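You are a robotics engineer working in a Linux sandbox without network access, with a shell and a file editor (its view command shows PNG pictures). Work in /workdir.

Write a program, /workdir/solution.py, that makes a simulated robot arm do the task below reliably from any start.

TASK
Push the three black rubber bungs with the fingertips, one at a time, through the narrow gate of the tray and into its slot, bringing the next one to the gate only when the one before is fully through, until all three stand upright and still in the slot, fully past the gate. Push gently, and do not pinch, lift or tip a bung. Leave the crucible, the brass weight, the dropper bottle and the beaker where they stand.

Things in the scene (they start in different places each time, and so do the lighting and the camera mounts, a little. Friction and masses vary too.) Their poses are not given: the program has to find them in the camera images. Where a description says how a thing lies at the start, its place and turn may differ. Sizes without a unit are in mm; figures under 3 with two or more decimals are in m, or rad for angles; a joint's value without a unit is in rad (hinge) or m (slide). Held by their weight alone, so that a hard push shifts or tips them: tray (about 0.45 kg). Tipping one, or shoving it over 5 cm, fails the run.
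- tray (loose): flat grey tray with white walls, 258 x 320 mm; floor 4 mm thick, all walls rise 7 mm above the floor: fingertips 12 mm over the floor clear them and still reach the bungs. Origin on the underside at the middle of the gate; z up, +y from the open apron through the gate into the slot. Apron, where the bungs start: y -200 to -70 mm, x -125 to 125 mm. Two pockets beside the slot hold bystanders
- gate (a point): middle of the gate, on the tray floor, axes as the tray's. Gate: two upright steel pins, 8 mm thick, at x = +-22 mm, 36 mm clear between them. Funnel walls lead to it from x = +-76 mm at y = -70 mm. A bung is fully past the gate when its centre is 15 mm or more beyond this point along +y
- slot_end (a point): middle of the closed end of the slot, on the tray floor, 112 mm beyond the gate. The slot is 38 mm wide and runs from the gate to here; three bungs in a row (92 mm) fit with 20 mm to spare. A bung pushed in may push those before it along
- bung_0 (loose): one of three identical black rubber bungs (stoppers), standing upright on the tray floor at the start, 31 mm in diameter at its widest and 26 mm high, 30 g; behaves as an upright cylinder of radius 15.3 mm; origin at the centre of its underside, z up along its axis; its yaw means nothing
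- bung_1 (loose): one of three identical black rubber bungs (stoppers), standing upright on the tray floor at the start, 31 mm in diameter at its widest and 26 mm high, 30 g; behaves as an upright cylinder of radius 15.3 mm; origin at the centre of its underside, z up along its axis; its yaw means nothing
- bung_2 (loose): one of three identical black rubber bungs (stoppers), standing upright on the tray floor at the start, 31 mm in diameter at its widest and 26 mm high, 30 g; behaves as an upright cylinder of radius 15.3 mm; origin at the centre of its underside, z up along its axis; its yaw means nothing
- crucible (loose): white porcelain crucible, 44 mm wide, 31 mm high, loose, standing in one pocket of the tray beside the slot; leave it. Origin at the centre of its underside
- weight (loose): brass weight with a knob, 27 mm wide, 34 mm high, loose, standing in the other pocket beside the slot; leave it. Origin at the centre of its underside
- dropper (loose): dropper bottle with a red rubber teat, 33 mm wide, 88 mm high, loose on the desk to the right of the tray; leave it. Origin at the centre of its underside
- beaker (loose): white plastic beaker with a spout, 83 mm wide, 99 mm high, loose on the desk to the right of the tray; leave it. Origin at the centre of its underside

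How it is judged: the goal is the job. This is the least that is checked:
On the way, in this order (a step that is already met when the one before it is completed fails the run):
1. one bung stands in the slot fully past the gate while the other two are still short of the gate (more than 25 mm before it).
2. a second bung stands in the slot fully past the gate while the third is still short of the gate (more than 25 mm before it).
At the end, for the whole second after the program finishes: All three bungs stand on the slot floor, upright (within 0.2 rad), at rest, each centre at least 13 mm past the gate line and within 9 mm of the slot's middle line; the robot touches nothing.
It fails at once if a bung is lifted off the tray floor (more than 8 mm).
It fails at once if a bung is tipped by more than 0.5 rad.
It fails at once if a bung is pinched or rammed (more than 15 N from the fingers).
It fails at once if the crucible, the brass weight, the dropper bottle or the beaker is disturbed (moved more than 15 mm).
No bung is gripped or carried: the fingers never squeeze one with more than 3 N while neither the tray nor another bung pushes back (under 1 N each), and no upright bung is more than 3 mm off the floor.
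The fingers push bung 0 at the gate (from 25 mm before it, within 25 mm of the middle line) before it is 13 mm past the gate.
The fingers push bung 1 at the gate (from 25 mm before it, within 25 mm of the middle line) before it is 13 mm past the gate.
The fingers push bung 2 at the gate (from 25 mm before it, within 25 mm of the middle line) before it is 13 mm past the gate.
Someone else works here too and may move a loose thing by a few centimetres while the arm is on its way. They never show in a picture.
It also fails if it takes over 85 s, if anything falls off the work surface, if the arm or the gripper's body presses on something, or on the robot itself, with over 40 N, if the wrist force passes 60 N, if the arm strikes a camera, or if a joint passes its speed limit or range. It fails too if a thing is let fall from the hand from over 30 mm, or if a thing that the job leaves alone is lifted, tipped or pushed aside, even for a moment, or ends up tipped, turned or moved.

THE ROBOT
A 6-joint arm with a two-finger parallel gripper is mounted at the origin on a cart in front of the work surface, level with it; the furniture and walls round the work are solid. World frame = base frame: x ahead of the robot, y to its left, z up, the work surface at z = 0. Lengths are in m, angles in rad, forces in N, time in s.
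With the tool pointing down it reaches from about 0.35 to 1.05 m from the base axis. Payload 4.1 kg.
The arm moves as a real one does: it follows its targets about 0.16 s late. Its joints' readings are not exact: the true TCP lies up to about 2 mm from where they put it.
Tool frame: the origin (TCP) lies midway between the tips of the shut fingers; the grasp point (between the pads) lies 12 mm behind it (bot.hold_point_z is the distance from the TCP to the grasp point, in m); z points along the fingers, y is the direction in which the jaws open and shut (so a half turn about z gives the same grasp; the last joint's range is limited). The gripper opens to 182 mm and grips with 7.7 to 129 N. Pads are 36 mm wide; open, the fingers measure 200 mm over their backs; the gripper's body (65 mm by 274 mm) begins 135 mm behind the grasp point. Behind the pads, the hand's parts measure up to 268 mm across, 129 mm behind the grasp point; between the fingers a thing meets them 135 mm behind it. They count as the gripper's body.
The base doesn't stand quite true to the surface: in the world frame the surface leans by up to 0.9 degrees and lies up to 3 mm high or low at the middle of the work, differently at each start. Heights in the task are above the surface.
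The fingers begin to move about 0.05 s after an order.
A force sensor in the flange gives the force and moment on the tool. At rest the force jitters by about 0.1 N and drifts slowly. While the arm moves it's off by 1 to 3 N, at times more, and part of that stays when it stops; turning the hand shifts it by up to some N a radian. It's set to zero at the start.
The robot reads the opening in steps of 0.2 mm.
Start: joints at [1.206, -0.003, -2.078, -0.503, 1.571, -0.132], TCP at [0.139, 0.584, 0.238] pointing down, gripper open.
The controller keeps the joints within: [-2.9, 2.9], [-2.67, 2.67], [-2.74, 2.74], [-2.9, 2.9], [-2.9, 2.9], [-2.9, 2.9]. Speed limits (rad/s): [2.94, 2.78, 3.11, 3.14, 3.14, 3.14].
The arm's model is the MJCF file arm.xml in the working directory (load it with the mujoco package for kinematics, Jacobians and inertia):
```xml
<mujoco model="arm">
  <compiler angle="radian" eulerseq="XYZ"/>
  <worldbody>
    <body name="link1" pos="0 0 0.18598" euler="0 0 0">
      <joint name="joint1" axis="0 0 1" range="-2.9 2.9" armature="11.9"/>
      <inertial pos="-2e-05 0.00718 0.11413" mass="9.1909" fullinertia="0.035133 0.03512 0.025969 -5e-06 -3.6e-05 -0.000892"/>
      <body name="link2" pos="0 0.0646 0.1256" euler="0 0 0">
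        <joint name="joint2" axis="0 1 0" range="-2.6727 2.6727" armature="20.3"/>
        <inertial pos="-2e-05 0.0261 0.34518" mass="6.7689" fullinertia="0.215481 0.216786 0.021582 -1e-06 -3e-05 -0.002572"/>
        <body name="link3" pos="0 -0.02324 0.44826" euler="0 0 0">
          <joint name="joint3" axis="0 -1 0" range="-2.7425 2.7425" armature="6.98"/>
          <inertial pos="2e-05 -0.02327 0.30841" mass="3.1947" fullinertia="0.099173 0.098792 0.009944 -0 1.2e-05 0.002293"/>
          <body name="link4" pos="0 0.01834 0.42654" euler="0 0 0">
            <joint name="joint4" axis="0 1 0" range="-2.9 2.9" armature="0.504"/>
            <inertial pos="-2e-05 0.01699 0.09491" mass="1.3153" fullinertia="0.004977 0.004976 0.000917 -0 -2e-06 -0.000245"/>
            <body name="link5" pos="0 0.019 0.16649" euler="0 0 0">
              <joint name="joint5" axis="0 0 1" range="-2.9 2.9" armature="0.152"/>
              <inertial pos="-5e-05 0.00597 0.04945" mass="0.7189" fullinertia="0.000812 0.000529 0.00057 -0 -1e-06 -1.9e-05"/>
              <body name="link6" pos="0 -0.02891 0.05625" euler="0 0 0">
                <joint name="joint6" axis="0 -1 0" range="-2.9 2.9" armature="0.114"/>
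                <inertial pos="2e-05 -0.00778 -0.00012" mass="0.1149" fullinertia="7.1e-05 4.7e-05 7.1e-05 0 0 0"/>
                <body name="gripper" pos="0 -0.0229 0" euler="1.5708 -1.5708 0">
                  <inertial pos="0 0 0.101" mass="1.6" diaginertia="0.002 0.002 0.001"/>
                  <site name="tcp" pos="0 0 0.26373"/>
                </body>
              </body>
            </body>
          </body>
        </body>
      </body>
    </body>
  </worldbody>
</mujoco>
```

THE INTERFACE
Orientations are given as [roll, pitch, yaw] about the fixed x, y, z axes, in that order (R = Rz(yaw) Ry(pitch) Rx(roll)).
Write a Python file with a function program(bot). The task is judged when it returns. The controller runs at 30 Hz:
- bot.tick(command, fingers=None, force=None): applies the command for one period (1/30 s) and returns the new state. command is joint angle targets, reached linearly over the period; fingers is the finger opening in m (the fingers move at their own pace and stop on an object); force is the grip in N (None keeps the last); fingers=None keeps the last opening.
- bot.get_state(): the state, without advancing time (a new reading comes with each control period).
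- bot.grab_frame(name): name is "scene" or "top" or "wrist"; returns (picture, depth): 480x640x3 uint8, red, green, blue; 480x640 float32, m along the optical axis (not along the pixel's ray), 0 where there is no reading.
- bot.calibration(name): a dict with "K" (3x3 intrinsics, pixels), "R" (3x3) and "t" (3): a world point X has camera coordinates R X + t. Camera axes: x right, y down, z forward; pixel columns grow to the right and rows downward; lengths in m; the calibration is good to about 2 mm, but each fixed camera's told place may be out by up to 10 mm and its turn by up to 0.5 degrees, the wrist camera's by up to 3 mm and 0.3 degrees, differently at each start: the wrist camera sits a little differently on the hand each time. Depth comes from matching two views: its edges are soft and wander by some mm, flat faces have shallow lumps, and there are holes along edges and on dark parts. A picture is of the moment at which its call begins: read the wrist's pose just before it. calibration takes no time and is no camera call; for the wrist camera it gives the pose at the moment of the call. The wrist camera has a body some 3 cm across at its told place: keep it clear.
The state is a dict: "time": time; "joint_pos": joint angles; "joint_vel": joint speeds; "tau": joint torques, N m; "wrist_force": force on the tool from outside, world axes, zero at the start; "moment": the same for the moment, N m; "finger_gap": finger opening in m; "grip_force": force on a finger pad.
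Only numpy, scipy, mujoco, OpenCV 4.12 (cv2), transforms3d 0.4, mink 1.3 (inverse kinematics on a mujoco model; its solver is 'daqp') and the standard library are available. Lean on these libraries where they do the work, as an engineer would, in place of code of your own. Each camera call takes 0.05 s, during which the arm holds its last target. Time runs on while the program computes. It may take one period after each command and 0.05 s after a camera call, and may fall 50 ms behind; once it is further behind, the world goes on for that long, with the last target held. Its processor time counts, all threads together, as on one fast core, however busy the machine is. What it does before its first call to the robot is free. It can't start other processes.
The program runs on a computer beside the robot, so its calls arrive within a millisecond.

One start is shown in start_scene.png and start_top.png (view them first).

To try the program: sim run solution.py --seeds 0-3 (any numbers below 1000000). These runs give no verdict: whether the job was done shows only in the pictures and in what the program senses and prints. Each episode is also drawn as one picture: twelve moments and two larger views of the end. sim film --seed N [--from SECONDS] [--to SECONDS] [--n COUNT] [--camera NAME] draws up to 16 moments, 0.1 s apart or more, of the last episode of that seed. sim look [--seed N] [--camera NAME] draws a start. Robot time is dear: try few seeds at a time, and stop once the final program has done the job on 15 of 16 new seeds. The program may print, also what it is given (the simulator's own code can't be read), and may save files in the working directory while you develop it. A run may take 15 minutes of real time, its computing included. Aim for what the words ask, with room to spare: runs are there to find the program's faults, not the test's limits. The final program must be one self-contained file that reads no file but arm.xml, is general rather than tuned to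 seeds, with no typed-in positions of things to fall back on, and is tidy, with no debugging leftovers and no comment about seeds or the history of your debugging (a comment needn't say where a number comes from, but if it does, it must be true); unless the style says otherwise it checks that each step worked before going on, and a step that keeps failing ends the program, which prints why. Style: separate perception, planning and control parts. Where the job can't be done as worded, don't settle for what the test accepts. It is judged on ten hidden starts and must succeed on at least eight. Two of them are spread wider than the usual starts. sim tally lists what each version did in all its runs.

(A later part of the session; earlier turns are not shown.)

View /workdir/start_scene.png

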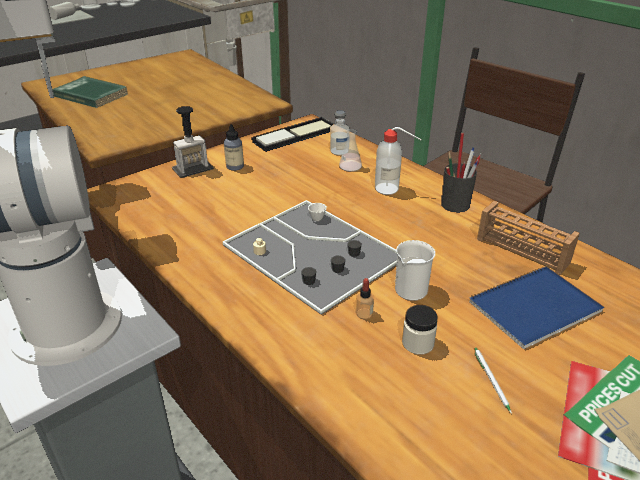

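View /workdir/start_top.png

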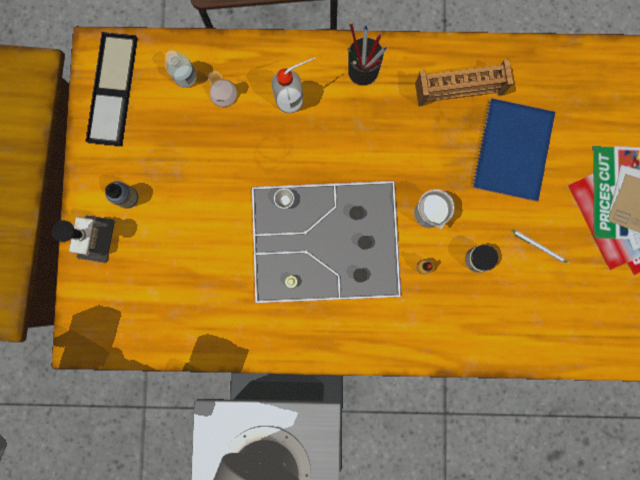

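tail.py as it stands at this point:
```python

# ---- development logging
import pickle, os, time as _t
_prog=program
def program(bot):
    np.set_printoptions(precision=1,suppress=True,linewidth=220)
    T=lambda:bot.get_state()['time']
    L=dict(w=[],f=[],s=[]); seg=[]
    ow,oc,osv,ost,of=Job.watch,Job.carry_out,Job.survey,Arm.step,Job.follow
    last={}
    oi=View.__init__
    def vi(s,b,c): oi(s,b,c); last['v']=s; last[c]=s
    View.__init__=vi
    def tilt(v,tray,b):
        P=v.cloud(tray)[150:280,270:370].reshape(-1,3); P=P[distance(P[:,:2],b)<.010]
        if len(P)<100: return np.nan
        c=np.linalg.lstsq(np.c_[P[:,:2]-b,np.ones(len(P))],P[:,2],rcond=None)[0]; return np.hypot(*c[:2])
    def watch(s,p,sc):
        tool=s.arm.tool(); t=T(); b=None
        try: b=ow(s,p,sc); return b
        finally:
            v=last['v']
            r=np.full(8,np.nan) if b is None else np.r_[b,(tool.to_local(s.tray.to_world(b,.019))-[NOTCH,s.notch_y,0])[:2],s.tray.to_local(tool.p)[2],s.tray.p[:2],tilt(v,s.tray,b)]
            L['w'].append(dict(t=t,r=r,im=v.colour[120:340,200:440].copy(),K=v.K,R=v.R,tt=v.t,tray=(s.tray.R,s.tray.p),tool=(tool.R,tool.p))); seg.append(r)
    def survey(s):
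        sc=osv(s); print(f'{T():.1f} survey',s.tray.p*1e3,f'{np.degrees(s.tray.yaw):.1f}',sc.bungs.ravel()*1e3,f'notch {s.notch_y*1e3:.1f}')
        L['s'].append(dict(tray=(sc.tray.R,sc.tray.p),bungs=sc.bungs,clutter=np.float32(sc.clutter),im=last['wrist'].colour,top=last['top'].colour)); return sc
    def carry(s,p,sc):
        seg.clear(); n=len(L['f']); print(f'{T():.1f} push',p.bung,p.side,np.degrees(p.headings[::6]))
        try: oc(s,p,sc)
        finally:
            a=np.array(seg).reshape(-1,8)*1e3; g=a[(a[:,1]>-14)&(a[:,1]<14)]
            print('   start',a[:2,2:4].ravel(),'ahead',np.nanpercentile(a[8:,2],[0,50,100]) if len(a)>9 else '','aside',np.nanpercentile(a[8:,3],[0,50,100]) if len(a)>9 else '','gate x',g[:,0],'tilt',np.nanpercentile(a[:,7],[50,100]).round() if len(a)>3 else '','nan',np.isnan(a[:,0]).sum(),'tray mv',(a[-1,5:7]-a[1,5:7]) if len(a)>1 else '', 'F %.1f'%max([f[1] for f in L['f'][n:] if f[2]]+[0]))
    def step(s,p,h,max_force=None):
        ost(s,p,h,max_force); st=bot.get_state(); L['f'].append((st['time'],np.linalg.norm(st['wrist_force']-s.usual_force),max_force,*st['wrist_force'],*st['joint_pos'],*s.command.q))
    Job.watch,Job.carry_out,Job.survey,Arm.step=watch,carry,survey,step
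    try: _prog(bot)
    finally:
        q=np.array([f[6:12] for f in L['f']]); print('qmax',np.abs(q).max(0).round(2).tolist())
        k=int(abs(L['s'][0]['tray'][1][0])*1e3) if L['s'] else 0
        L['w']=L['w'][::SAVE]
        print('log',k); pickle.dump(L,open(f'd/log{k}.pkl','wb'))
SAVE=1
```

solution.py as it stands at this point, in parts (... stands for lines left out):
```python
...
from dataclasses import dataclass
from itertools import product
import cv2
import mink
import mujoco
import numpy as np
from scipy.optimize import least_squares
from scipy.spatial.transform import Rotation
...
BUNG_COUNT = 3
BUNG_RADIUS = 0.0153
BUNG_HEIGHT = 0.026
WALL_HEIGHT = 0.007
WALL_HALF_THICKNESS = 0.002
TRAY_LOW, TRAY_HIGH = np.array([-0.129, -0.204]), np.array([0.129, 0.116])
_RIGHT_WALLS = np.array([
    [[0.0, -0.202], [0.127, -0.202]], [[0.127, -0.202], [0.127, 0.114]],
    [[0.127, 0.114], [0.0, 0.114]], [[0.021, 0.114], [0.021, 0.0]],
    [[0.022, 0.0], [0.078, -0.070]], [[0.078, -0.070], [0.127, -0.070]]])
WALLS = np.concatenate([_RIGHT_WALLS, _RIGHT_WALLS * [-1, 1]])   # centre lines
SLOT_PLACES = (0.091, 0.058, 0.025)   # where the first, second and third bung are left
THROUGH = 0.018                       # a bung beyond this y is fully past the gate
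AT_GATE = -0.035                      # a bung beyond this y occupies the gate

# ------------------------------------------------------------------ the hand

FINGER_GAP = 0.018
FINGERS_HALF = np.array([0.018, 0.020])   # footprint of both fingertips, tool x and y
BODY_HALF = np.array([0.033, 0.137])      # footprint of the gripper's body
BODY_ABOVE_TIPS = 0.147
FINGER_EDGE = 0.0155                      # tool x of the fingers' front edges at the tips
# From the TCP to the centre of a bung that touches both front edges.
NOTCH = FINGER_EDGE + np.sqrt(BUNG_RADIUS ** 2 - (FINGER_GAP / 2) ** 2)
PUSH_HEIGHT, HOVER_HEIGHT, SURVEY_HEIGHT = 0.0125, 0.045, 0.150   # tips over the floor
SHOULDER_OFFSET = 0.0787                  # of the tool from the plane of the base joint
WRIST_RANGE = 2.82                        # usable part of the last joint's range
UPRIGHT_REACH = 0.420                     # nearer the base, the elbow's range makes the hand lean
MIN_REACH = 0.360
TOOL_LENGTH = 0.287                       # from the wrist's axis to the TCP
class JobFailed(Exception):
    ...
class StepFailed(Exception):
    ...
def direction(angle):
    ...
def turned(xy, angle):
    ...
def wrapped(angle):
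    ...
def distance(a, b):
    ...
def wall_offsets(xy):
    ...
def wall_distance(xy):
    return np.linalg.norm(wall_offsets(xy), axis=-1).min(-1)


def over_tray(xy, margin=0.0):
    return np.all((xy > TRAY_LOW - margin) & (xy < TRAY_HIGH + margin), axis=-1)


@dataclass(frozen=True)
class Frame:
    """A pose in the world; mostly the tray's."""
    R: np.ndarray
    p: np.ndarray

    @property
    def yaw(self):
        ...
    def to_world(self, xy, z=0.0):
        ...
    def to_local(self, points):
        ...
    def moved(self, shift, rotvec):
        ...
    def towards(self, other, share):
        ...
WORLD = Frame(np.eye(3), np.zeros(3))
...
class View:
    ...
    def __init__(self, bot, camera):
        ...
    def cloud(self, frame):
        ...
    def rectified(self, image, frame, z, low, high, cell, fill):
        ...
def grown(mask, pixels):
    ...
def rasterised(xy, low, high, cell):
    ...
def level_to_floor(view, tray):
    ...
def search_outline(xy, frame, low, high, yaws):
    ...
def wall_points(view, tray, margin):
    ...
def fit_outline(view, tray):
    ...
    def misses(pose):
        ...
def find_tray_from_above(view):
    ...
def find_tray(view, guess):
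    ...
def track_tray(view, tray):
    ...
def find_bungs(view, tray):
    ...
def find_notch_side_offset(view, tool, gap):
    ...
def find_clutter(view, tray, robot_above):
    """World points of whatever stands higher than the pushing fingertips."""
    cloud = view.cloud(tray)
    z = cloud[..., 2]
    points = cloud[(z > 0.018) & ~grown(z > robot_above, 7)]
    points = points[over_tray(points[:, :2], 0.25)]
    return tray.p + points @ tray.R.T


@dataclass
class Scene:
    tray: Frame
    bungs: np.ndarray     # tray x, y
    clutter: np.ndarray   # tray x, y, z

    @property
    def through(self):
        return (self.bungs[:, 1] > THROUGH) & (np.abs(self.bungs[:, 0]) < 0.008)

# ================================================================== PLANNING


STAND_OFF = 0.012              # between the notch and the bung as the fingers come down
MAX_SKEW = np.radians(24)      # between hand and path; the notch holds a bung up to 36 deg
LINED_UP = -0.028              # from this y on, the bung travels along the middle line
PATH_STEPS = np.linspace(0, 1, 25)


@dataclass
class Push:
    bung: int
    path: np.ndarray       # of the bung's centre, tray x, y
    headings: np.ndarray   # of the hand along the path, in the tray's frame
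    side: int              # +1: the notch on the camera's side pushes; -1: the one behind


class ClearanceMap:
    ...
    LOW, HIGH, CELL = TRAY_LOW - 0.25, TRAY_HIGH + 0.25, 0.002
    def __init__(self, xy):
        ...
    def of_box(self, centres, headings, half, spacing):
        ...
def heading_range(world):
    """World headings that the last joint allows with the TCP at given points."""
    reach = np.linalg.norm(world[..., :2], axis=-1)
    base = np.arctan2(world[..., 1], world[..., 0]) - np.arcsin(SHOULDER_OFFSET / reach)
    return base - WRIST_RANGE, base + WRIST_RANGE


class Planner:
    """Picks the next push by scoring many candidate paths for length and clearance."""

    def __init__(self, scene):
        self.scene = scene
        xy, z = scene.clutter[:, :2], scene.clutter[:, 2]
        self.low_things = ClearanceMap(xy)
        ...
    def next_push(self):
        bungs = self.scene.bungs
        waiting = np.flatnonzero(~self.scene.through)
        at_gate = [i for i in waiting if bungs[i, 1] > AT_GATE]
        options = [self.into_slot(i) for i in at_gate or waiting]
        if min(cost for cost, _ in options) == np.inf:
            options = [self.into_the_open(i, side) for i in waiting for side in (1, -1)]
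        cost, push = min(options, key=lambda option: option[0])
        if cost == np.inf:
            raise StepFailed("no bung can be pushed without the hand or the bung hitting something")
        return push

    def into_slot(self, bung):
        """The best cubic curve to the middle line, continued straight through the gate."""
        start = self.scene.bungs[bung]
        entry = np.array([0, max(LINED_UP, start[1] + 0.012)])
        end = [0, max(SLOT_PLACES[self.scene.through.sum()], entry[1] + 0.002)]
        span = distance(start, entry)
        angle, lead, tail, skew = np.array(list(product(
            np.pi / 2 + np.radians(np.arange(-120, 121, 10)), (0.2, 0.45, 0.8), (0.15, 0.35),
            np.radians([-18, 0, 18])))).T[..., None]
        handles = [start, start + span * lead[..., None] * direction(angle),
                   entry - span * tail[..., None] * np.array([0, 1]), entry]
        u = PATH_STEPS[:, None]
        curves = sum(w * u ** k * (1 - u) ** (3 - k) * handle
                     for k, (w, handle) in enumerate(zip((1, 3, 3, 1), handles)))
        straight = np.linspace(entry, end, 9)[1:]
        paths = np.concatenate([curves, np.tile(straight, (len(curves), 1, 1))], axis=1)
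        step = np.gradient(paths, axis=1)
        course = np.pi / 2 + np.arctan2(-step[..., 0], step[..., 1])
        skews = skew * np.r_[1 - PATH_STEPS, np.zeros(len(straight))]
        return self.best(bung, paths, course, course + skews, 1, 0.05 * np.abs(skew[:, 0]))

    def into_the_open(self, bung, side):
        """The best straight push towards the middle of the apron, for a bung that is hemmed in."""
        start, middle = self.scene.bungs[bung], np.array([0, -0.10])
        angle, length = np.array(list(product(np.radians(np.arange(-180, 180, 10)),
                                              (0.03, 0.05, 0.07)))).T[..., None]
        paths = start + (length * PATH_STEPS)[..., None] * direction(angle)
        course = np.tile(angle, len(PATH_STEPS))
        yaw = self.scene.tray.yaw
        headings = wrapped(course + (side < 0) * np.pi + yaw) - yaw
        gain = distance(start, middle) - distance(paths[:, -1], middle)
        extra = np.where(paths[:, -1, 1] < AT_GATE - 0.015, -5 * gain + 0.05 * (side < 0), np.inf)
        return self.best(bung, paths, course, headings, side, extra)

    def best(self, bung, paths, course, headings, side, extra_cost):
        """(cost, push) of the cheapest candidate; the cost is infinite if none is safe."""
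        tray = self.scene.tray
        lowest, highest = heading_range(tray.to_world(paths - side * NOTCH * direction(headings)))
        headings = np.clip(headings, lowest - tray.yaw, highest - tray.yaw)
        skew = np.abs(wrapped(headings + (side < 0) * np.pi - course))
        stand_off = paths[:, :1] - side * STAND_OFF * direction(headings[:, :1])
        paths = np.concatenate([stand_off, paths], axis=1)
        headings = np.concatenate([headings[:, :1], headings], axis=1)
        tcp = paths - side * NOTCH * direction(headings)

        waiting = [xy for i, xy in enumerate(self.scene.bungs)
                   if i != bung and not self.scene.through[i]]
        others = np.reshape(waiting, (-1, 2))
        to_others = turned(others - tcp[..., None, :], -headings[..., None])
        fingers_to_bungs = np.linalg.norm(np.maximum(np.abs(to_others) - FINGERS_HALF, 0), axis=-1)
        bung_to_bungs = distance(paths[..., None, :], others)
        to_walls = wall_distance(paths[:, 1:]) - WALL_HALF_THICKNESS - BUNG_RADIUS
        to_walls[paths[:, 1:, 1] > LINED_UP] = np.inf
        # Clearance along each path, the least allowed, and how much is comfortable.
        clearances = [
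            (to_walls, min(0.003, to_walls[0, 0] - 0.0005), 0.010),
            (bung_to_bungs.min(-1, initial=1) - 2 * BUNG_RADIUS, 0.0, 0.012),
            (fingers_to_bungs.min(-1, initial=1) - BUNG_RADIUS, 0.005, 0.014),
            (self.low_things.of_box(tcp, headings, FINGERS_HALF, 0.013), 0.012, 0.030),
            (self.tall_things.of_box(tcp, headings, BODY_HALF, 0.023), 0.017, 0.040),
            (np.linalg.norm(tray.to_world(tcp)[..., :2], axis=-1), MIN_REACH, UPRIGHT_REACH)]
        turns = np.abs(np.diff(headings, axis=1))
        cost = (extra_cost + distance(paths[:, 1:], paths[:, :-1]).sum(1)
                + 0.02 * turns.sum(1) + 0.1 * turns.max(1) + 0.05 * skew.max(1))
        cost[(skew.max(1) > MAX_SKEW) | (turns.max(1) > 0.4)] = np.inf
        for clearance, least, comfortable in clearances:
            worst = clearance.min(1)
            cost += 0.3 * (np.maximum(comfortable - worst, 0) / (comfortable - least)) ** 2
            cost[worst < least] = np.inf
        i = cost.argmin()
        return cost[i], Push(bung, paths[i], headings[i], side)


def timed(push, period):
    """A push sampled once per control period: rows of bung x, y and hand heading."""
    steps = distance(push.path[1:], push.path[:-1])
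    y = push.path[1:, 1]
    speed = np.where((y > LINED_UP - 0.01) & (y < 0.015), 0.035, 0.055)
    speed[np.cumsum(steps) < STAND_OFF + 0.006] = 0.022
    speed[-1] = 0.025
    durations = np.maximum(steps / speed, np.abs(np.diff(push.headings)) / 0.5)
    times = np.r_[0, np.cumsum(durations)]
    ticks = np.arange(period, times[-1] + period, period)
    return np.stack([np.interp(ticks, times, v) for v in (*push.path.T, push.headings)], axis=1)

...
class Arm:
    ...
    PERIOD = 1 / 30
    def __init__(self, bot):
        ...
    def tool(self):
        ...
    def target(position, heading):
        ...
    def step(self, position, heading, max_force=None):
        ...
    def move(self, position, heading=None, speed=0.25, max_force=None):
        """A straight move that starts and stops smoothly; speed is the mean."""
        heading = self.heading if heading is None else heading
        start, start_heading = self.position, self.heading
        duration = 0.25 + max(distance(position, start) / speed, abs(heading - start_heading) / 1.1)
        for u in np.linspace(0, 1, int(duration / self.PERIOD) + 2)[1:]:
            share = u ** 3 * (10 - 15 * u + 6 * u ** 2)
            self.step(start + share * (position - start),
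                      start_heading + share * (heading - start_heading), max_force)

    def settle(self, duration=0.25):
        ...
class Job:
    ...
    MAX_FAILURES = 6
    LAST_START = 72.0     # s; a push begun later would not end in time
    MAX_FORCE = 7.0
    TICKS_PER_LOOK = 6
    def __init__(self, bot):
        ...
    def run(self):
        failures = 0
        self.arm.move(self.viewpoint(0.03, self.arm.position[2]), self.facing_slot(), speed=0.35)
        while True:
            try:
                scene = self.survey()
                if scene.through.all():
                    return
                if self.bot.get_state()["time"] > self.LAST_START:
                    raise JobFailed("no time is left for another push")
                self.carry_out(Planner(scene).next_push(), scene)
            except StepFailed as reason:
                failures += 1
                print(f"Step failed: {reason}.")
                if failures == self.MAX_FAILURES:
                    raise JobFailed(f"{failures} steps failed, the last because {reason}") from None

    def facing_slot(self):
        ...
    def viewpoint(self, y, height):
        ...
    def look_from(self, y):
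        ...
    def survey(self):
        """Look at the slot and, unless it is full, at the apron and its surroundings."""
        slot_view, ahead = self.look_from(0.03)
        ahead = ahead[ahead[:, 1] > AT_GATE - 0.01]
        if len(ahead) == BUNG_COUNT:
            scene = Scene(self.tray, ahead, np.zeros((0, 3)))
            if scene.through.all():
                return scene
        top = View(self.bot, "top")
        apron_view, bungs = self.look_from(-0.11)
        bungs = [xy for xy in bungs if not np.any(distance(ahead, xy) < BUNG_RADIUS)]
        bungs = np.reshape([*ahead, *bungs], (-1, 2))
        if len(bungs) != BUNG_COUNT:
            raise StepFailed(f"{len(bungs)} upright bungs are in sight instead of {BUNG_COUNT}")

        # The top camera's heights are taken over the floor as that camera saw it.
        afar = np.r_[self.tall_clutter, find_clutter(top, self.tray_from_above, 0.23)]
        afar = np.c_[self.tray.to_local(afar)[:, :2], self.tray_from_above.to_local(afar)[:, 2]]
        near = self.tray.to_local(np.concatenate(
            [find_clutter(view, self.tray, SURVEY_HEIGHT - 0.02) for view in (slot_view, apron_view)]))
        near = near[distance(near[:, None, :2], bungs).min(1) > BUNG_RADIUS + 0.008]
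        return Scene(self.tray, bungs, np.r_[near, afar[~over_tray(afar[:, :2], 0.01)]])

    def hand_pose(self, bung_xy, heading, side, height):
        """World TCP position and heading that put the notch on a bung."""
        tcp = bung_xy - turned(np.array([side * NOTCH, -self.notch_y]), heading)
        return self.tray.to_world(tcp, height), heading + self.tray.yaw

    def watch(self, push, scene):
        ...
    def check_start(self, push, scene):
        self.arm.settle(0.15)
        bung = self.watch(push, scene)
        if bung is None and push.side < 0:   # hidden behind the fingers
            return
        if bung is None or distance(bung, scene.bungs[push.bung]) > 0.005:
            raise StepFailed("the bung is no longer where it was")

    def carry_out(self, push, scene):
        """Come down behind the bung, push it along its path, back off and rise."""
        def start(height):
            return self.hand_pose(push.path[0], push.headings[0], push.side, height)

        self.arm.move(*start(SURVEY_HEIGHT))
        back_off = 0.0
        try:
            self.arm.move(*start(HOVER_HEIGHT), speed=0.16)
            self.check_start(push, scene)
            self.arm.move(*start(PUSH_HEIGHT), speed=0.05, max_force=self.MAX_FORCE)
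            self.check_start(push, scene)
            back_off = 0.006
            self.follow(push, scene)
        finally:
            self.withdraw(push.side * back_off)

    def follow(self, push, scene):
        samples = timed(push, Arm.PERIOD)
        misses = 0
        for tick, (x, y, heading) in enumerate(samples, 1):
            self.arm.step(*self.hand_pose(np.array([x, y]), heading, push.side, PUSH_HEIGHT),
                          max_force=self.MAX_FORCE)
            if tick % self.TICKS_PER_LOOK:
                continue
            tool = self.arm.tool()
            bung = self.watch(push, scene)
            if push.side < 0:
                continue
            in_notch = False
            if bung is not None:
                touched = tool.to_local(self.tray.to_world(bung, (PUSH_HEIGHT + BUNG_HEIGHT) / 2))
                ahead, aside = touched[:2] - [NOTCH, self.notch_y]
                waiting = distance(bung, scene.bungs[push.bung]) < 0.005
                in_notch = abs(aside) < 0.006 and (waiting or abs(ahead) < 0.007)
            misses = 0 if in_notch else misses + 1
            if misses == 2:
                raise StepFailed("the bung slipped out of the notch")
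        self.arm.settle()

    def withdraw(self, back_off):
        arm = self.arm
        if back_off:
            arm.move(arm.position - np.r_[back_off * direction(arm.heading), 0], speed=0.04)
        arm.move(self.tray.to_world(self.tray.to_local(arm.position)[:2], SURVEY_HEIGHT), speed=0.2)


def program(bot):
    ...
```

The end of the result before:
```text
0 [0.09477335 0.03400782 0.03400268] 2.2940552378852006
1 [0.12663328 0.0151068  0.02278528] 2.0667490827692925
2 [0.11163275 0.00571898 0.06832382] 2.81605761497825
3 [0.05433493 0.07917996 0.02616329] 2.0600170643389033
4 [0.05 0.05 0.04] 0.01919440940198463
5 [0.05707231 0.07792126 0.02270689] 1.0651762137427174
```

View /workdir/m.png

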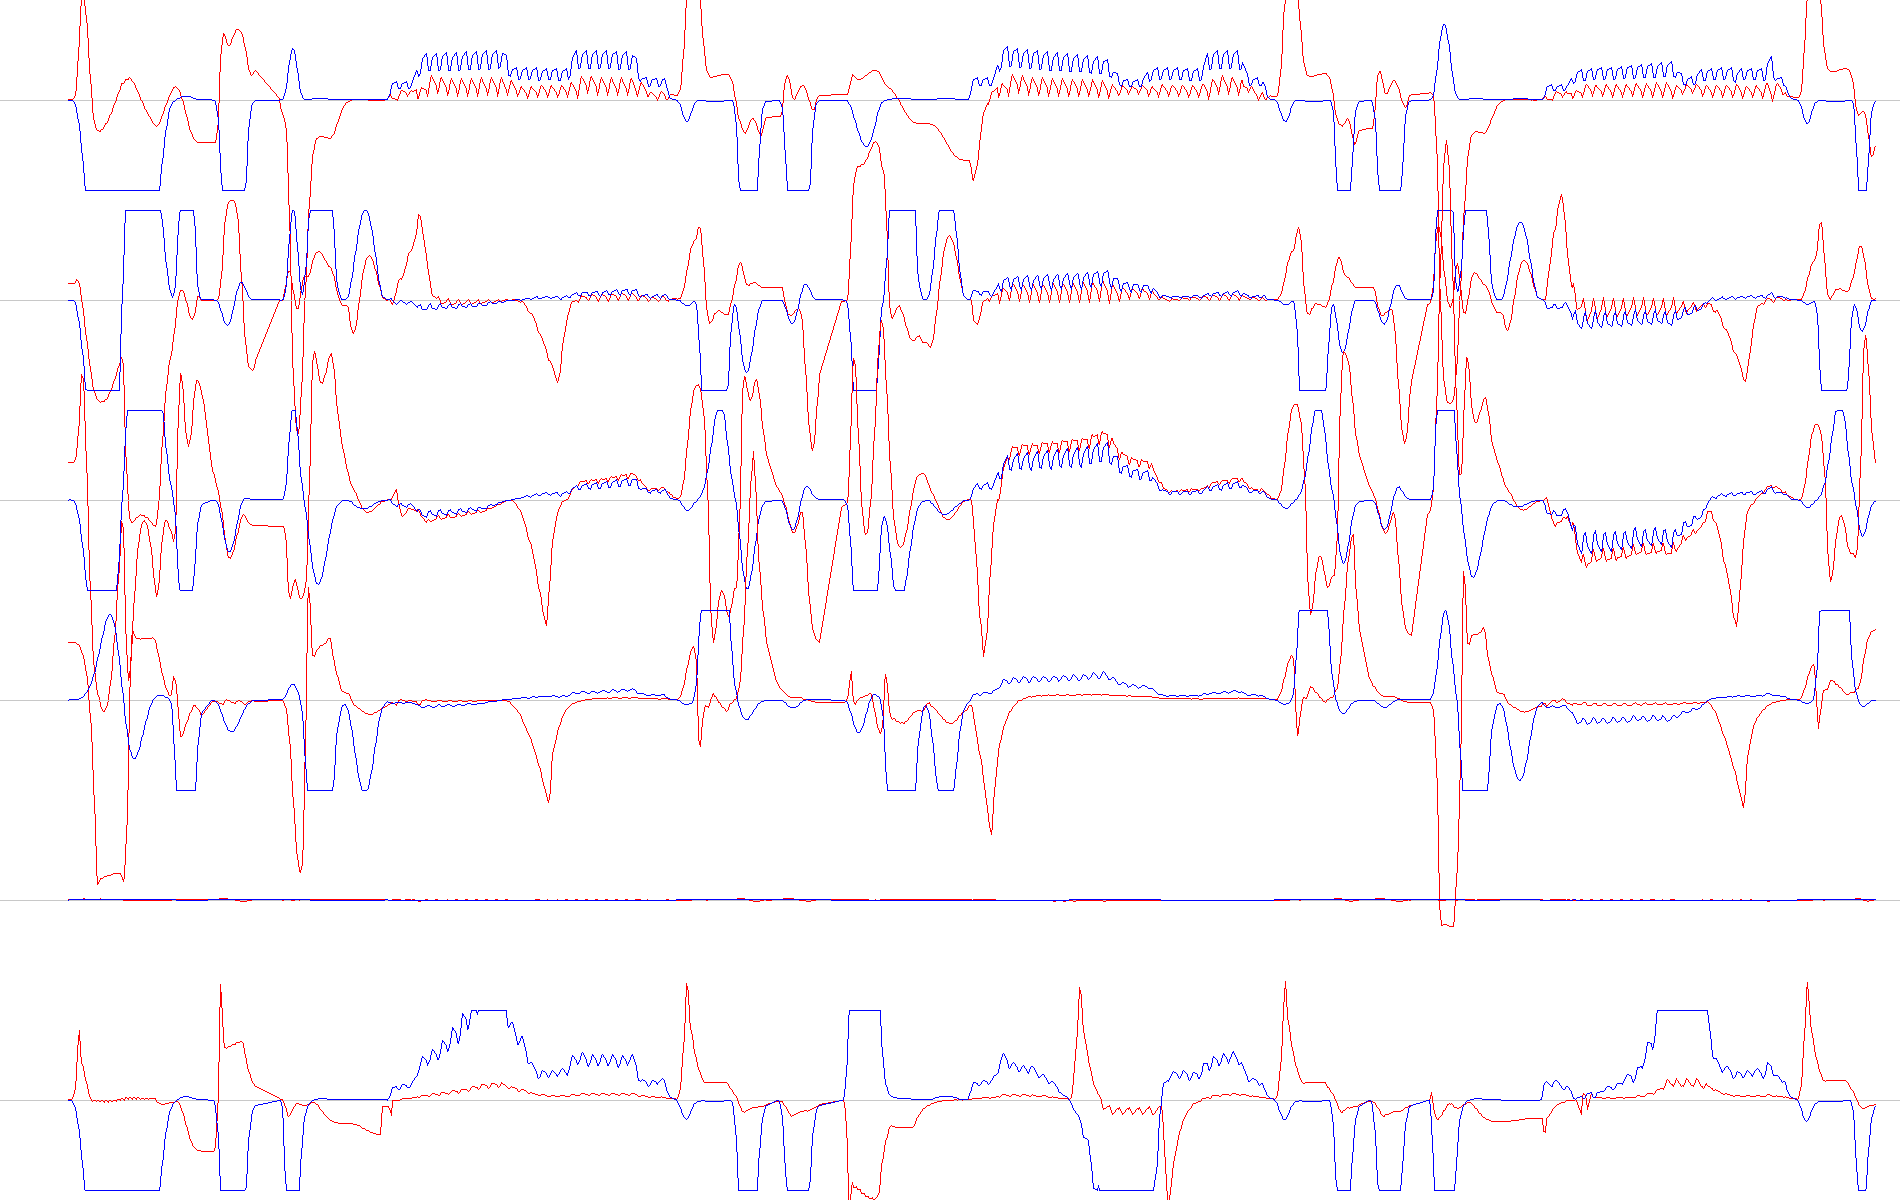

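```bash
cd /workdir; python3 - <<'E'
s=open('solution.py').read()
def rep(a,b):
    global s
    assert s.count(a)==1,a
    s=s.replace(a,b)
rep("""    speed = np.where((y > LINED_UP - 0.01) & (y < 0.015), 0.035, 0.055)
""","""    # Slowly at the gate: a joint that reverses sticks briefly, and the drift grows with speed.
    speed = np.where((y > LINED_UP - 0.008) & (y < 0.015), 0.020, 0.055)
""")
rep("back_off = 0.006","back_off = STAND_OFF")
rep("""direction(arm.heading), 0], speed=0.04)
""","""direction(arm.heading), 0], speed=0.05)
            arm.settle(0.15)
""")
open('solution.py','w').write(s)
s=open('tail.py').read()
rep("last[c]=s","last[c]=s; L.setdefault('first_'+c,s.colour)")
rep("f'notch {s.notch_y*1e3:.1f}')","f'notch {s.notch_y*1e3:.1f}',(s.tray_from_above.p-s.tray.p)*1e3)")
open('tail.py','w').write(s)
E
(cat solution.py tail.py; cat <<'E'
PUSH_HEIGHT=0.0165
_hp=Job.hand_pose
Job.hand_pose=lambda s,b,h,side,z:_hp(s,b+np.array([0.003,0]),h,side,z)
E
) > stress.py; sim run stress.py --seeds 4-5
```

```text
seed 4: ran (51.09 s, 3.42 s of it while the program computed)
  peaks (forces smoothed over 0.04 s; joint_speed as a share of its limit): {'wrist_N': 2.81, 'joint_speed': 0.45}
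  printed:
    6.0 survey [569.7   1.6   5.4] -10.1 [ -75.1 -130.7    5.3  -98.    36.5 -153. ] notch -0.3 [ -5.5   5.4 -10.1]
    6.9 push 1 1 [63.  76.  90.1 95.5 91.3 90. ]
       start [11.4 -2.7 11.5 -2.3] ahead [1.4 1.7 2.3] aside [-0.1  0.1  0.4] gate x [1.8 1.3 4.  3.6 3.7] tilt [34. 89.] nan 0 tray mv [2.  0.4] F 2.5
    21.4 survey [569.9   1.5   5.4] -10.2 [   2.6   91.9  -74.8 -130.8   36.5 -153.1] notch -0.3 [ -5.7   5.5 -10.1]
    21.9 push 2 1 [110.  109.2 106.5  99.   90.4  90. ]
       start [12.7 -3.6 11.8 -2.3] ahead [1.4 1.8 2.1] aside [-0.1  0.2  0.5] gate x [1.7 3.7 4.  3.4 3.3] tilt [61. 99.] nan 0 tray mv [2.6 0.2] F 1.7
    36.3 survey [570.    1.5   5.4] -10.3 [   3.1   92.3    2.8   59.   -75.  -131. ] notch -0.3 [ -5.9   5.5 -10.1]
    36.4 push 2 1 [49.9 49.5 51.3 63.  87.2 90. ]
       start [10.1 -1.9 10.2 -2.6] ahead [1.2 1.8 2.1] aside [-0.2  0.2  0.5] gate x [3.  2.7 3.1 2.9 3.2 3.  3. ] tilt [12. 53.] nan 0 tray mv [ 1.3 -0.6] F 3.2
    49.7 survey [571.5   1.7   6.1] -10.2 [ 2.9 92.4  2.9 26.   3.2 59. ] notch -0.3 [ -7.3   5.3 -10.8]
    Done: all three bungs stand in the slot.
    qmax [1.21, 0.45, 2.59, 1.26, 1.57, 2.19]
    log 569
seed 5: ran (66.98 s, 4.01 s of it while the program computed)
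  peaks (forces smoothed over 0.04 s; joint_speed as a share of its limit): {'wrist_N': 3.49, 'joint_speed': 0.63}
  printed:
    6.3 survey [642.9  49.3   5.5] -5.4 [ -16.8  -94.2  -70.2 -134.    71.3 -127.3] notch 0.4 [-0.8 -2.4 -0. ]
    6.9 push 0 1 [88.7 77.1 67.2 70.4 86.7 90. ]
       start [13.1 -2.7 12.7 -2.8] ahead [3.1 3.5 4.2] aside [-0.1  0.1  0.3] gate x [3.  3.2 3.2 2.9 3.  3. ] tilt [ 98. 156.] nan 0 tray mv [1.  1.2] F 3.0
    21.1 survey [642.9  49.5   5.5] -5.4 [   3.4   92.4   71.3 -127.   -69.6 -133.7] notch 0.4 [-0.8 -2.6 -0. ]
    21.6 push 2 1 [50.1 51.1 55.7 69.5 88.4 90. ]
       start [11.3 -4.3  8.7 -1.7] ahead [3.1 3.5 3.9] aside [0.  0.2 0.7] gate x [3.  2.9 3.1 3.5 3.2 3.2 3. ] tilt [34. 56.] nan 0 tray mv [-0.4  0.9] F 3.0
    36.7 survey [643.1  50.    5.5] -5.4 [   3.2   60.9    3.7   93.1   71.5 -127.3] notch 0.4 [-1.  -3.1 -0.1]
    36.9 push 2 1 [-168.7 -168.9 -169.2 -169.6 -169.9]
       start [16.6  1.4 15.1 -0.3] ahead [3.5 3.7 3.8] aside [0.1 0.2 0.3] gate x [] tilt [ 9. 26.] nan 0 tray mv [-0.4 -0.3] F 1.5
    53.4 survey [643.3  49.9   5.6] -5.4 [   3.5   93.3    2.8   60.7   23.  -135.8] notch 0.4 [-1.2 -3.  -0.1]
    53.7 push 2 1 [100.8  94.7  89.3  87.2  89.   90. ]
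       start [13.3 -4.1 12.3 -3.2] ahead [3.3 3.5 3.9] aside [-0.1  0.2  0.6] gate x [3.2 3.2 3.7 3.1 3.1 3.1 3.6] tilt [ 53. 114.] nan 0 tray mv [ 0.8 -0. ] F 1.7
    65.6 survey [643.8  49.8   6. ] -5.3 [ 3.1 93.1  3.  60.9  2.7 27.3] notch 0.4 [-1.7 -2.9 -0.5]
    Done: all three bungs stand in the slot.
    qmax [1.21, 0.63, 2.4, 1.18, 1.57, 2.83]
    log 642
seed 4 drawn, picture: /workdir/pics/film_10_4.png
seed 5 drawn, picture: /workdir/pics/film_10_5.png
2 run
```

```bash
cd /workdir; python3 - <<'E'
s=open('solution.py').read()
def rep(a,b,n=1):
    global s
    assert s.count(a)==n,(a,s.count(a))
    s=s.replace(a,b)
rep("    side: int              # +1: the notch on the camera's side pushes; -1: the one behind\n","")
rep("[self.into_the_open(i, side) for i in waiting for side in (1, -1)]","[self.into_the_open(i) for i in waiting]")
rep("course + skews, 1, 0.05","course + skews, 0.05")
rep("def into_the_open(self, bung, side)","def into_the_open(self, bung)")
rep("""        headings = wrapped(course + (side < 0) * np.pi + yaw) - yaw
""","""        headings = wrapped(course + yaw) - yaw
""")
rep("-5 * gain + 0.05 * (side < 0), np.inf)","-5 * gain, np.inf)")
rep("headings, side, extra","headings, extra",2)
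rep("side * NOTCH * direction","NOTCH * direction",2)
rep("headings + (side < 0) * np.pi - course","headings - course")
rep("side * STAND_OFF","STAND_OFF")
rep("headings[i], side)","headings[i])")
rep("heading, side, height","heading, height")
rep("[side * NOTCH,","[NOTCH,")
rep("""        if bung is None and push.side < 0:   # hidden behind the fingers
            return
""","")
rep("push.headings[0], push.side, height","push.headings[0], height")
rep("push.side * back_off","back_off")
rep("heading, push.side, PUSH","heading, PUSH")
rep("""            if push.side < 0:
                continue
""","")
rep("FINGER_EDGE = 0.0155 ","FINGER_EDGE = 0.016  ")
rep("start_heading) / 1.1","start_heading) / 1.25")
rep("0.020, 0.055)","0.020, 0.065)")
open('solution.py','w').write(s)
s=open('tail.py').read()
rep("p.bung,p.side,","p.bung,")
open('tail.py','w').write(s)
E
cat > mc.py <<'E'
import pickle,sys,numpy as np,solution as S,cv2
from multiprocessing import Pool
np.set_printoptions(precision=0,suppress=True,linewidth=200)
L=pickle.load(open('d/log642.pkl','rb'));s=L['s'][0];R,p=s['tray'];c=s['clutter']
ins=S.over_tray(c[:,:2],.01); W=(p+c[~ins]@R.T); W=W[(W[:,0]>.78)|(W[:,1]>.28)][::3]; by=c[ins][::5]
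def one(k):
    g=np.random.default_rng(k)
    yaw=g.uniform(-.3,.3); tr=S.WORLD.moved([g.uniform(.47,.66),g.uniform(-.08,.13),.004],[0,0,yaw])
    b=[]
    while len(b)<3:
        x=np.array([g.uniform(-.102,.102),g.uniform(-.175,-.045)])
        if S.wall_distance(x)>.021 and not(x[1]>-.07 and abs(x[0])>.022-.8*x[1]) and all(S.distance(x,y)>.042 for y in b): b.append(x)
    b=np.array(b);b0=b.copy()
    ctr=np.array([g.uniform(-.1,.1),-.204-.042-g.uniform(.025,.15)]);a=np.linspace(0,6.3,80)
    bk=np.c_[ctr+.042*S.direction(a),np.full(80,.09)]
    cl=np.r_[tr.to_local(W),by,bk];st=0
    for it in range(8):
        sc=S.Scene(tr,b.copy(),cl)
        if sc.through.all(): return st,None
        try: P=S.Planner(sc).next_push()
        except S.StepFailed: return -1,(k,tr.p*1e3,np.degrees(yaw).round(),b.ravel()*1e3,np.linalg.norm(tr.to_world(b)[:,:2],axis=1)*1e3,ctr*1e3,st)
        b[P.bung]=P.path[-1]; st+=P.path[-1,1]<0
    return -2,(k,tr.p*1e3,np.degrees(yaw).round(),b0.ravel()*1e3,b.ravel()*1e3)
if __name__=='__main__':
    r=Pool(4).map(one,range(240))
    print(np.unique([x[0] for x in r],return_counts=True))
    for x in r:
        if x[1]: print(*x[1])
    I=[]
    for k in (569,642):
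        L=pickle.load(open(f'd/log{k}.pkl','rb')); I.append(np.hstack([L['first_top'],L['s'][0]['top'],L['s'][0]['im']])[...,::-1])
    cv2.imwrite('m.png',np.vstack(I))
E
OMP_NUM_THREADS=1 python3 mc.py
```

View /workdir/m.png

```text
(array([-2, -1,  0,  1,  2,  3]), array([ 12,  15, 181,  24,   2,   6]))
7 [640.  83.   4.] 4.0 [   0.   91.   91. -148.    0.   58.] [657. 745. 652.] [ -44. -303.] 1
8 [658. -13.   4.] -6.0 [ -22. -118.  -26. -161.   19.  -96.] [ -22. -118.   21. -146.   19.  -96.]
13 [633.  90.   4.] 13.0 [   0.   91.   91.  -95.   99. -138.] [638. 742. 759.] [  63. -281.] 0
28 [638.  81.   4.] 12.0 [   0.   58.    0.   91.  102. -134.] [641. 642. 767.] [  57. -312.] 1
32 [579.  -1.   4.] -12.0 [ -36.  -86.   35.  -67.   -8. -134.] [ -36.  -86.   10.  -53.    2. -106.]
41 [616. -54.   4.] 16.0 [ -31. -109.   21. -131.   25.  -80.] [ -16.  -83.   -9. -121.   25.  -80.]
44 [519.   5.   4.] -13.0 [  96. -154.  -33.  -87.   24.  -51.] [   9. -104.  -18.  -61.   39.  -77.]
50 [628.  35.   4.] 10.0 [  97. -144.   56. -152.    0.   91.] [754. 717. 625.] [ -47. -394.] 1
63 [659. -39.   4.] 2.0 [   1. -149.  -67. -127.  100. -111.] [  20. -126.   16.  -74.   60. -134.]
68 [631.  61.   4.] -1.0 [  26.  -48.   39. -158.    5.  -95.] [  34. -112.  -15. -142.    5.  -95.]
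76 [657.  63.   4.] 11.0 [  60. -139.    0.   91.   95. -146.] [744. 659. 780.] [ -30. -295.] 1
82 [632. -34.   4.] 17.0 [103. -92.   0.  58.   0.  91.] [764. 616. 608.] [ -84. -284.] 1
84 [641.  77.   4.] 8.0 [ 104. -130.    0.   58.    0.   91.] [763. 647. 650.] [  68. -298.] 2
88 [604.  65.   4.] -10.0 [  24. -115.  -16. -118.   -7.  -83.] [609. 569. 582.] [ -37. -311.] 5
93 [573.  16.   4.] 17.0 [ -13.  -89.  102. -156.   40.  -64.] [  -3. -109.   38.  -80.   10.  -59.]
102 [581.  93.   4.] -12.0 [ -41.  -86.   -7.  -59.  -53. -161.] [  -6. -136.   -7.  -59.   20.  -93.]
105 [658. -60.   4.] 5.0 [   1. -123.  -44. -103.   48. -149.] [   7.  -94.  -39. -101.   25. -130.]
118 [648. -22.   4.] 15.0 [ -58. -106.   87. -118.   77. -165.] [   2.  -97.   87. -118.   77. -165.]
119 [609.  92.   4.] 16.0 [   0.   58.   97. -157.    0.   91.] [612. 746. 611.] [ -28. -287.] 0
124 [619. 124.   4.] 10.0 [   0.   58.  105. -178.    0.   91.] [636. 753. 640.] [ -30. -312.] 2
126 [649. -66.   4.] -17.0 [   4. -125.   24.  -82.  -17.  -88.] [644. 665. 624.] [  -4. -293.] 5
143 [656.  26.   4.] -3.0 [  31.  -83.   17. -132.   -4. -103.] [685. 674. 650.] [ -75. -315.] 6
158 [618.  45.   4.] 16.0 [   0.   91.   99. -130.    0.   58.] [607. 751. 610.] [ -88. -365.] 0
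170 [652. 100.   4.] 10.0 [  95. -151.    0.   91.    0.   58.] [772. 664. 661.] [ -92. -325.] 0
179 [649. 122.   4.] 14.0 [   0.   91.   82. -154.    0.   58.] [660. 767. 659.] [ -36. -387.] 1
238 [632. 120.   4.] -3.0 [  19.  -65.  -31.  -84.  -13. -122.] [  19.  -95.   -5.  -69.  -13. -122.]
239 [516.  70.   4.] -17.0 [ -18.  -59.  -51. -129.   23.  -66.] [ -18.  -59.   21. -115.   23.  -66.]
```

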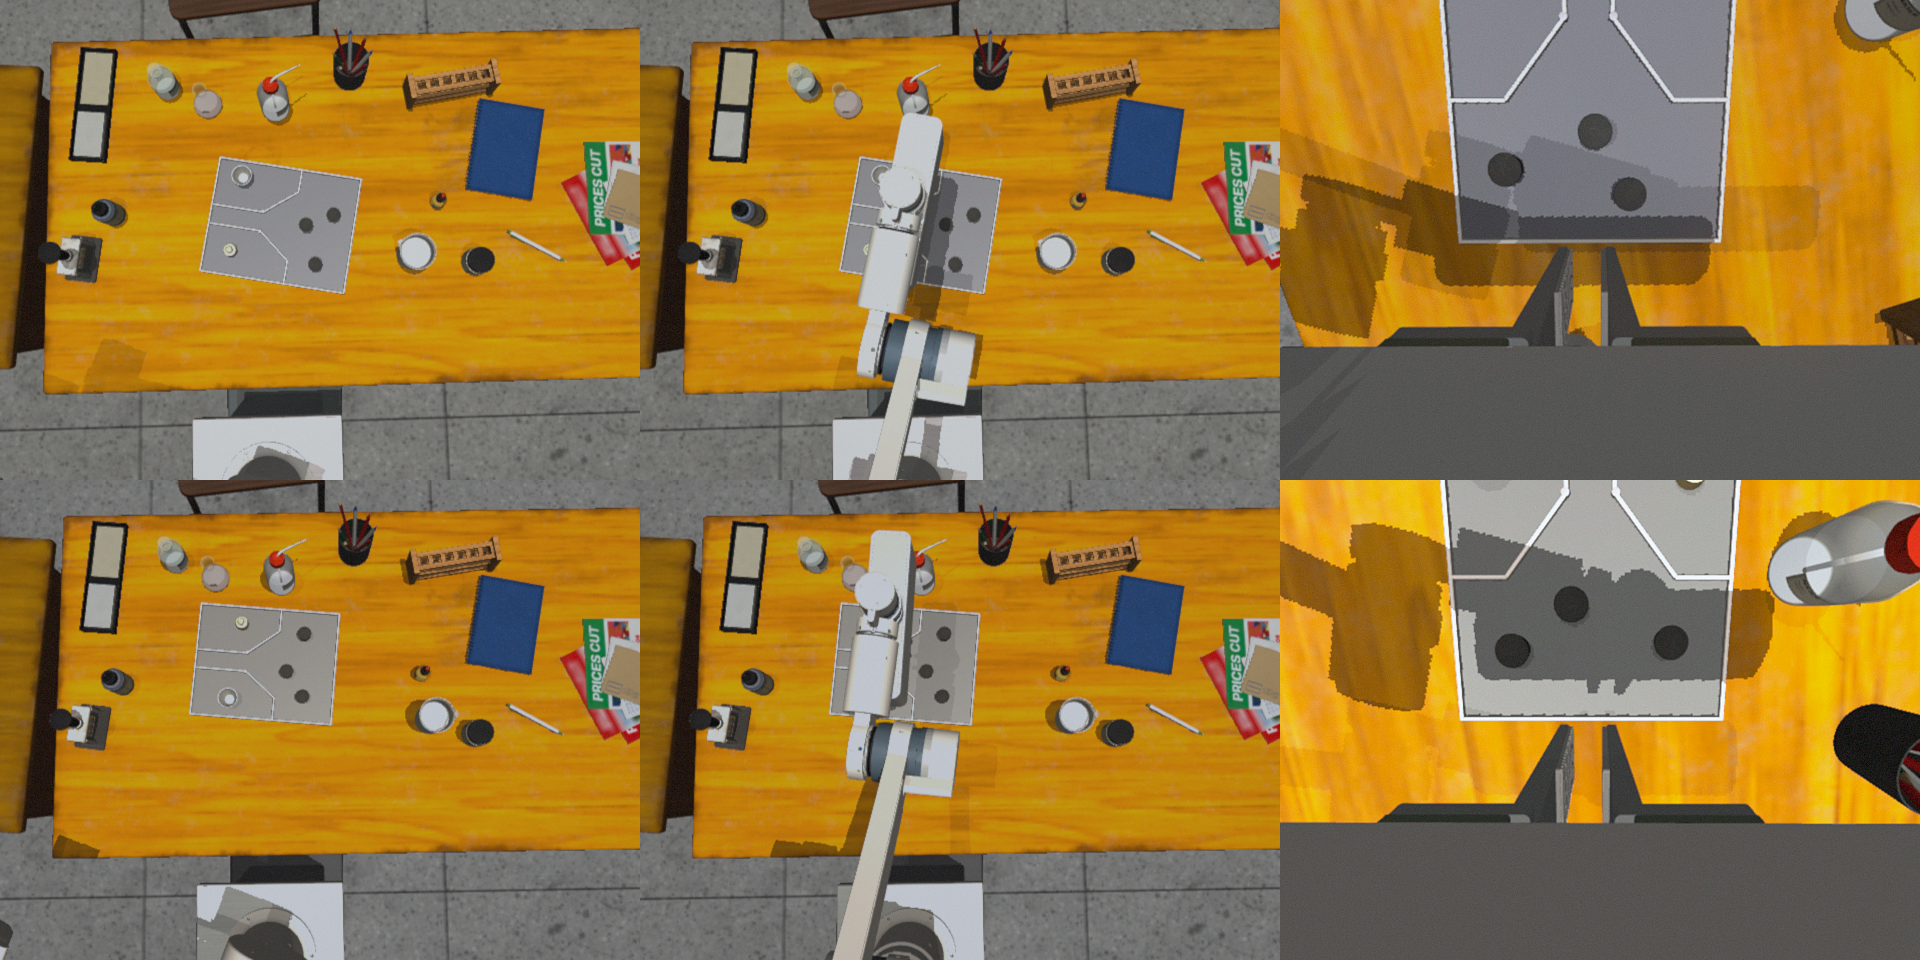

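```bash
cd /workdir; python3 - <<'E'
s=open('solution.py').read()
a=s.index("class Planner:"); b=s.index("def timed(")
s=s[:a]+'''def bung_clearances(paths, tcp, headings, others):
    """Along each path, from the other bungs to the pushed one and to the fingers."""
    to_others = turned(others - tcp[..., None, :], -headings[..., None])
    to_fingers = np.linalg.norm(np.maximum(np.abs(to_others) - FINGERS_HALF, 0), axis=-1)
    to_pushed = distance(paths[..., None, :], others)
    return (to_pushed.min(-1, initial=1) - 2 * BUNG_RADIUS,
            to_fingers.min(-1, initial=1) - BUNG_RADIUS)


def crowding(clearance, least, comfortable):
    """The cost of each path's tightest spot; infinite below the least allowed."""
    worst = clearance.min(1)
    cost = 0.3 * (np.maximum(comfortable - worst, 0) / (comfortable - least)) ** 2
    return np.where(worst < least, np.inf, cost)


class Planner:
    """Picks the next push by scoring many candidate paths for length and clearance."""
    LOOK_AHEAD = 20   # how many preparatory pushes are tried out

    def __init__(self, scene):
        self.scene = scene
        xy, z = scene.clutter[:, :2], scene.clutter[:, 2]
        self.low_things = ClearanceMap(xy)
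        self.tall_things = ClearanceMap(xy[z > PUSH_HEIGHT + BODY_ABOVE_TIPS - 0.015])

    def next_push(self):
        """A push into the slot or, if there is none, one that prepares for it."""
        bungs = self.scene.bungs
        direct = self.pushes_into_slot(bungs)
        if direct:
            return direct[0]
        preparatory = sorted((push for i in np.flatnonzero(~is_through(bungs))
                              for push in self.into_the_open(bungs, i)), key=lambda push: push.cost)
        if not preparatory:
            raise StepFailed("no bung can be pushed without the hand or the bung hitting something")
        for push in preparatory[:self.LOOK_AHEAD]:
            after = bungs.copy()
            after[push.bung] = push.path[-1]
            if self.pushes_into_slot(after):
                return push
        return preparatory[0]

    def pushes_into_slot(self, bungs):
        """Safe pushes into the slot, cheapest first; a bung at the gate goes before the others."""
        waiting = np.flatnonzero(~is_through(bungs))
        at_gate = [i for i in waiting if bungs[i, 1] > AT_GATE]
        return sorted((push for i in at_gate or waiting for push in self.into_slot(bungs, i)),
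                      key=lambda push: push.cost)

    def into_slot(self, bungs, bung):
        """Cubic curves to the middle line, continued straight through the gate."""
        start = bungs[bung]
        entry = np.array([0, max(LINED_UP, start[1] + 0.012)])
        end = [0, max(SLOT_PLACES[is_through(bungs).sum()], entry[1] + 0.002)]
        span = distance(start, entry)
        angle, lead, tail, skew = np.array(list(product(
            np.pi / 2 + np.radians(np.arange(-120, 121, 10)), (0.2, 0.45, 0.8), (0.15, 0.35),
            np.radians([-18, 0, 18])))).T[..., None]
        handles = [start, start + span * lead[..., None] * direction(angle),
                   entry - span * tail[..., None] * np.array([0, 1]), entry]
        u = PATH_STEPS[:, None]
        curves = sum(w * u ** k * (1 - u) ** (3 - k) * handle
                     for k, (w, handle) in enumerate(zip((1, 3, 3, 1), handles)))
        straight = np.linspace(entry, end, 9)[1:]
        paths = np.concatenate([curves, np.tile(straight, (len(curves), 1, 1))], axis=1)
        step = np.gradient(paths, axis=1)
        course = np.pi / 2 + np.arctan2(-step[..., 0], step[..., 1])
        # The hand may keep its skew as far as the gate, to keep the fingers off other bungs.
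        fading = np.r_[np.ones(len(PATH_STEPS)), np.linspace(1, 0, len(straight))]
        return self.safe_ones(bungs, bung, paths, course, course + skew * fading,
                              0.1 * np.abs(skew[:, 0]))

    def into_the_open(self, bungs, bung):
        """Straight pushes on the apron, preferring its middle line and room round the bung."""
        angle, length, skew = np.array(list(product(
            np.radians(np.arange(-180, 180, 12)), (0.035, 0.07), np.radians([-18, 0, 18])))).T[..., None]
        paths = bungs[bung] + (length * PATH_STEPS)[..., None] * direction(angle)
        course = np.tile(angle, len(PATH_STEPS))
        yaw = self.scene.tray.yaw
        headings = wrapped(course + skew + yaw) - yaw

        def awkwardness(xy):
            room = distance(xy[..., None, :], np.delete(bungs, bung, axis=0))
            return 3 * np.abs(xy[..., 0]) + 8 * np.maximum(0.085 - room, 0).sum(-1)

        ends = paths[:, -1]
        cost = awkwardness(ends) - awkwardness(bungs[bung]) + 0.2 * np.abs(skew[:, 0])
        cost[ends[:, 1] > AT_GATE - 0.015] = np.inf
        return self.safe_ones(bungs, bung, paths, course, headings, cost)

    def safe_ones(self, bungs, bung, paths, course, headings, cost):
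        """The candidates (paths, their directions, hand headings) that are safe, as pushes."""
        tray = self.scene.tray
        lowest, highest = heading_range(tray.to_world(paths - NOTCH * direction(headings)))
        headings = np.clip(headings, lowest - tray.yaw, highest - tray.yaw)
        skew = np.abs(wrapped(headings - course)).max(1)
        turns = np.abs(np.diff(headings, axis=1))
        cost = (cost + distance(paths[:, 1:], paths[:, :-1]).sum(1)
                + 0.02 * turns.sum(1) + 0.1 * turns.max(1) + 0.05 * skew)
        cost[(skew > MAX_SKEW) | (turns.max(1) > 0.4)] = np.inf

        stand_off = paths[:, :1] - STAND_OFF * direction(headings[:, :1])
        paths = np.concatenate([stand_off, paths], axis=1)
        headings = np.concatenate([headings[:, :1], headings], axis=1)
        tcp = paths - NOTCH * direction(headings)
        others = bungs[~is_through(bungs) & (np.arange(len(bungs)) != bung)]
        to_pushed, to_fingers = bung_clearances(paths, tcp, headings, others)
        cost += crowding(to_pushed, 0.0, 0.012) + crowding(to_fingers, 0.005, 0.014)
        cost += crowding(np.linalg.norm(tray.to_world(tcp)[..., :2], axis=-1), MIN_REACH, UPRIGHT_REACH)

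        paths, headings, tcp, cost = (v[np.isfinite(cost)] for v in (paths, headings, tcp, cost))
        touching = WALL_HALF_THICKNESS + BUNG_RADIUS
        to_walls = np.where(paths[:, 1:, 1] > LINED_UP, np.inf, wall_distance(paths[:, 1:]) - touching)
        cost += crowding(to_walls, min(0.003, wall_distance(bungs[bung]) - touching - 0.0005), 0.010)
        cost += crowding(self.low_things.of_box(tcp, headings, FINGERS_HALF, 0.013), 0.012, 0.030)
        cost += crowding(self.tall_things.of_box(tcp, headings, BODY_HALF, 0.023), 0.017, 0.040)
        return [Push(bung, paths[i], headings[i], cost[i]) for i in np.flatnonzero(np.isfinite(cost))]


'''+s[b:]
def rep(a,b,n=1):
    global s
    assert s.count(a)==n,(a,s.count(a))
    s=s.replace(a,b)
rep("in the tray's frame\n\n\nclass Clear","in the tray's frame\n    cost: float\n\n\nclass Clear")
rep('''
    @property
    def through(self):
        return (self.bungs[:, 1] > THROUGH) & (np.abs(self.bungs[:, 0]) < 0.008)
''','')
rep('''@dataclass(frozen=True)
class Frame''','''def is_through(bungs):
    return (bungs[:, 1] > THROUGH) & (np.abs(bungs[:, 0]) < 0.008)


@dataclass(frozen=True)
class Frame''')
rep("""                if scene.through.all():
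                    return
""","""                if is_through(scene.bungs).all():
                    return
""")
rep("""        if len(ahead) == BUNG_COUNT:
            scene = Scene(self.tray, ahead, np.zeros((0, 3)))
            if scene.through.all():
                return scene
""","""        if len(ahead) == BUNG_COUNT and is_through(ahead).all():
            return Scene(self.tray, ahead, np.zeros((0, 3)))
""")
rep("np.array([0.018, 0.020])","np.array([0.017, 0.019])")
open('solution.py','w').write(s)
E
sed -i 's/sc.through.all()/S.is_through(b).all()/' mc.py; time OMP_NUM_THREADS=1 python3 mc.py
```

```text
(array([-2, -1,  0,  1,  2]), array([  4,  11, 190,  33,   2]))
8 [658. -13.   4.] -6.0 [ -22. -118.  -26. -161.   19.  -96.] [  13. -179.    0.   91.    2.  -73.]
13 [633.  90.   4.] 13.0 [   0.   91.   91.  -95.   99. -138.] [638. 742. 759.] [  63. -281.] 0
28 [638.  81.   4.] 12.0 [   0.   58.    0.   91.  103. -139.] [641. 642. 769.] [  57. -312.] 1
50 [628.  35.   4.] 10.0 [ 100. -109.    0.   58.    0.   91.] [748. 625. 625.] [ -47. -394.] 2
63 [659. -39.   4.] 2.0 [   1. -149.  -67. -127.  100. -111.] [   1. -149.    0.  -52.   78. -111.]
76 [657.  63.   4.] 11.0 [ 105. -115.    0.   91.   95. -146.] [783. 659. 780.] [ -30. -295.] 3
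84 [641.  77.   4.] 8.0 [ 102. -119.    0.   58.    0.   91.] [759. 647. 650.] [  68. -298.] 2
105 [658. -60.   4.] 5.0 [   1. -123.  -44. -103.   48. -149.] [  -9.  -84.    0.   91.    3. -166.]
118 [648. -22.   4.] 15.0 [   0.   91.   87. -118.    0.   58.] [628. 771. 634.] [  61. -356.] 1
119 [609.  92.   4.] 16.0 [   0.   58.   97. -157.    0.   91.] [612. 746. 611.] [ -28. -287.] 0
124 [619. 124.   4.] 10.0 [   0.   58.   90. -152.    0.   91.] [636. 733. 640.] [ -30. -312.] 1
126 [649. -66.   4.] -17.0 [  98. -159.   90. -106.  -81. -161.] [  69. -138.   -2.  -57.  -11. -161.]
158 [618.  45.   4.] 16.0 [   0.   91.   99. -130.    0.   58.] [607. 751. 610.] [ -88. -365.] 0
170 [652. 100.   4.] 10.0 [  95. -151.    0.   91.    0.   58.] [772. 664. 661.] [ -92. -325.] 0
179 [649. 122.   4.] 14.0 [   0.   91.   88. -157.    0.   58.] [660. 773. 659.] [ -36. -387.] 1

real	0m56.896s
user	1m50.574s
sys	0m41.356s
```

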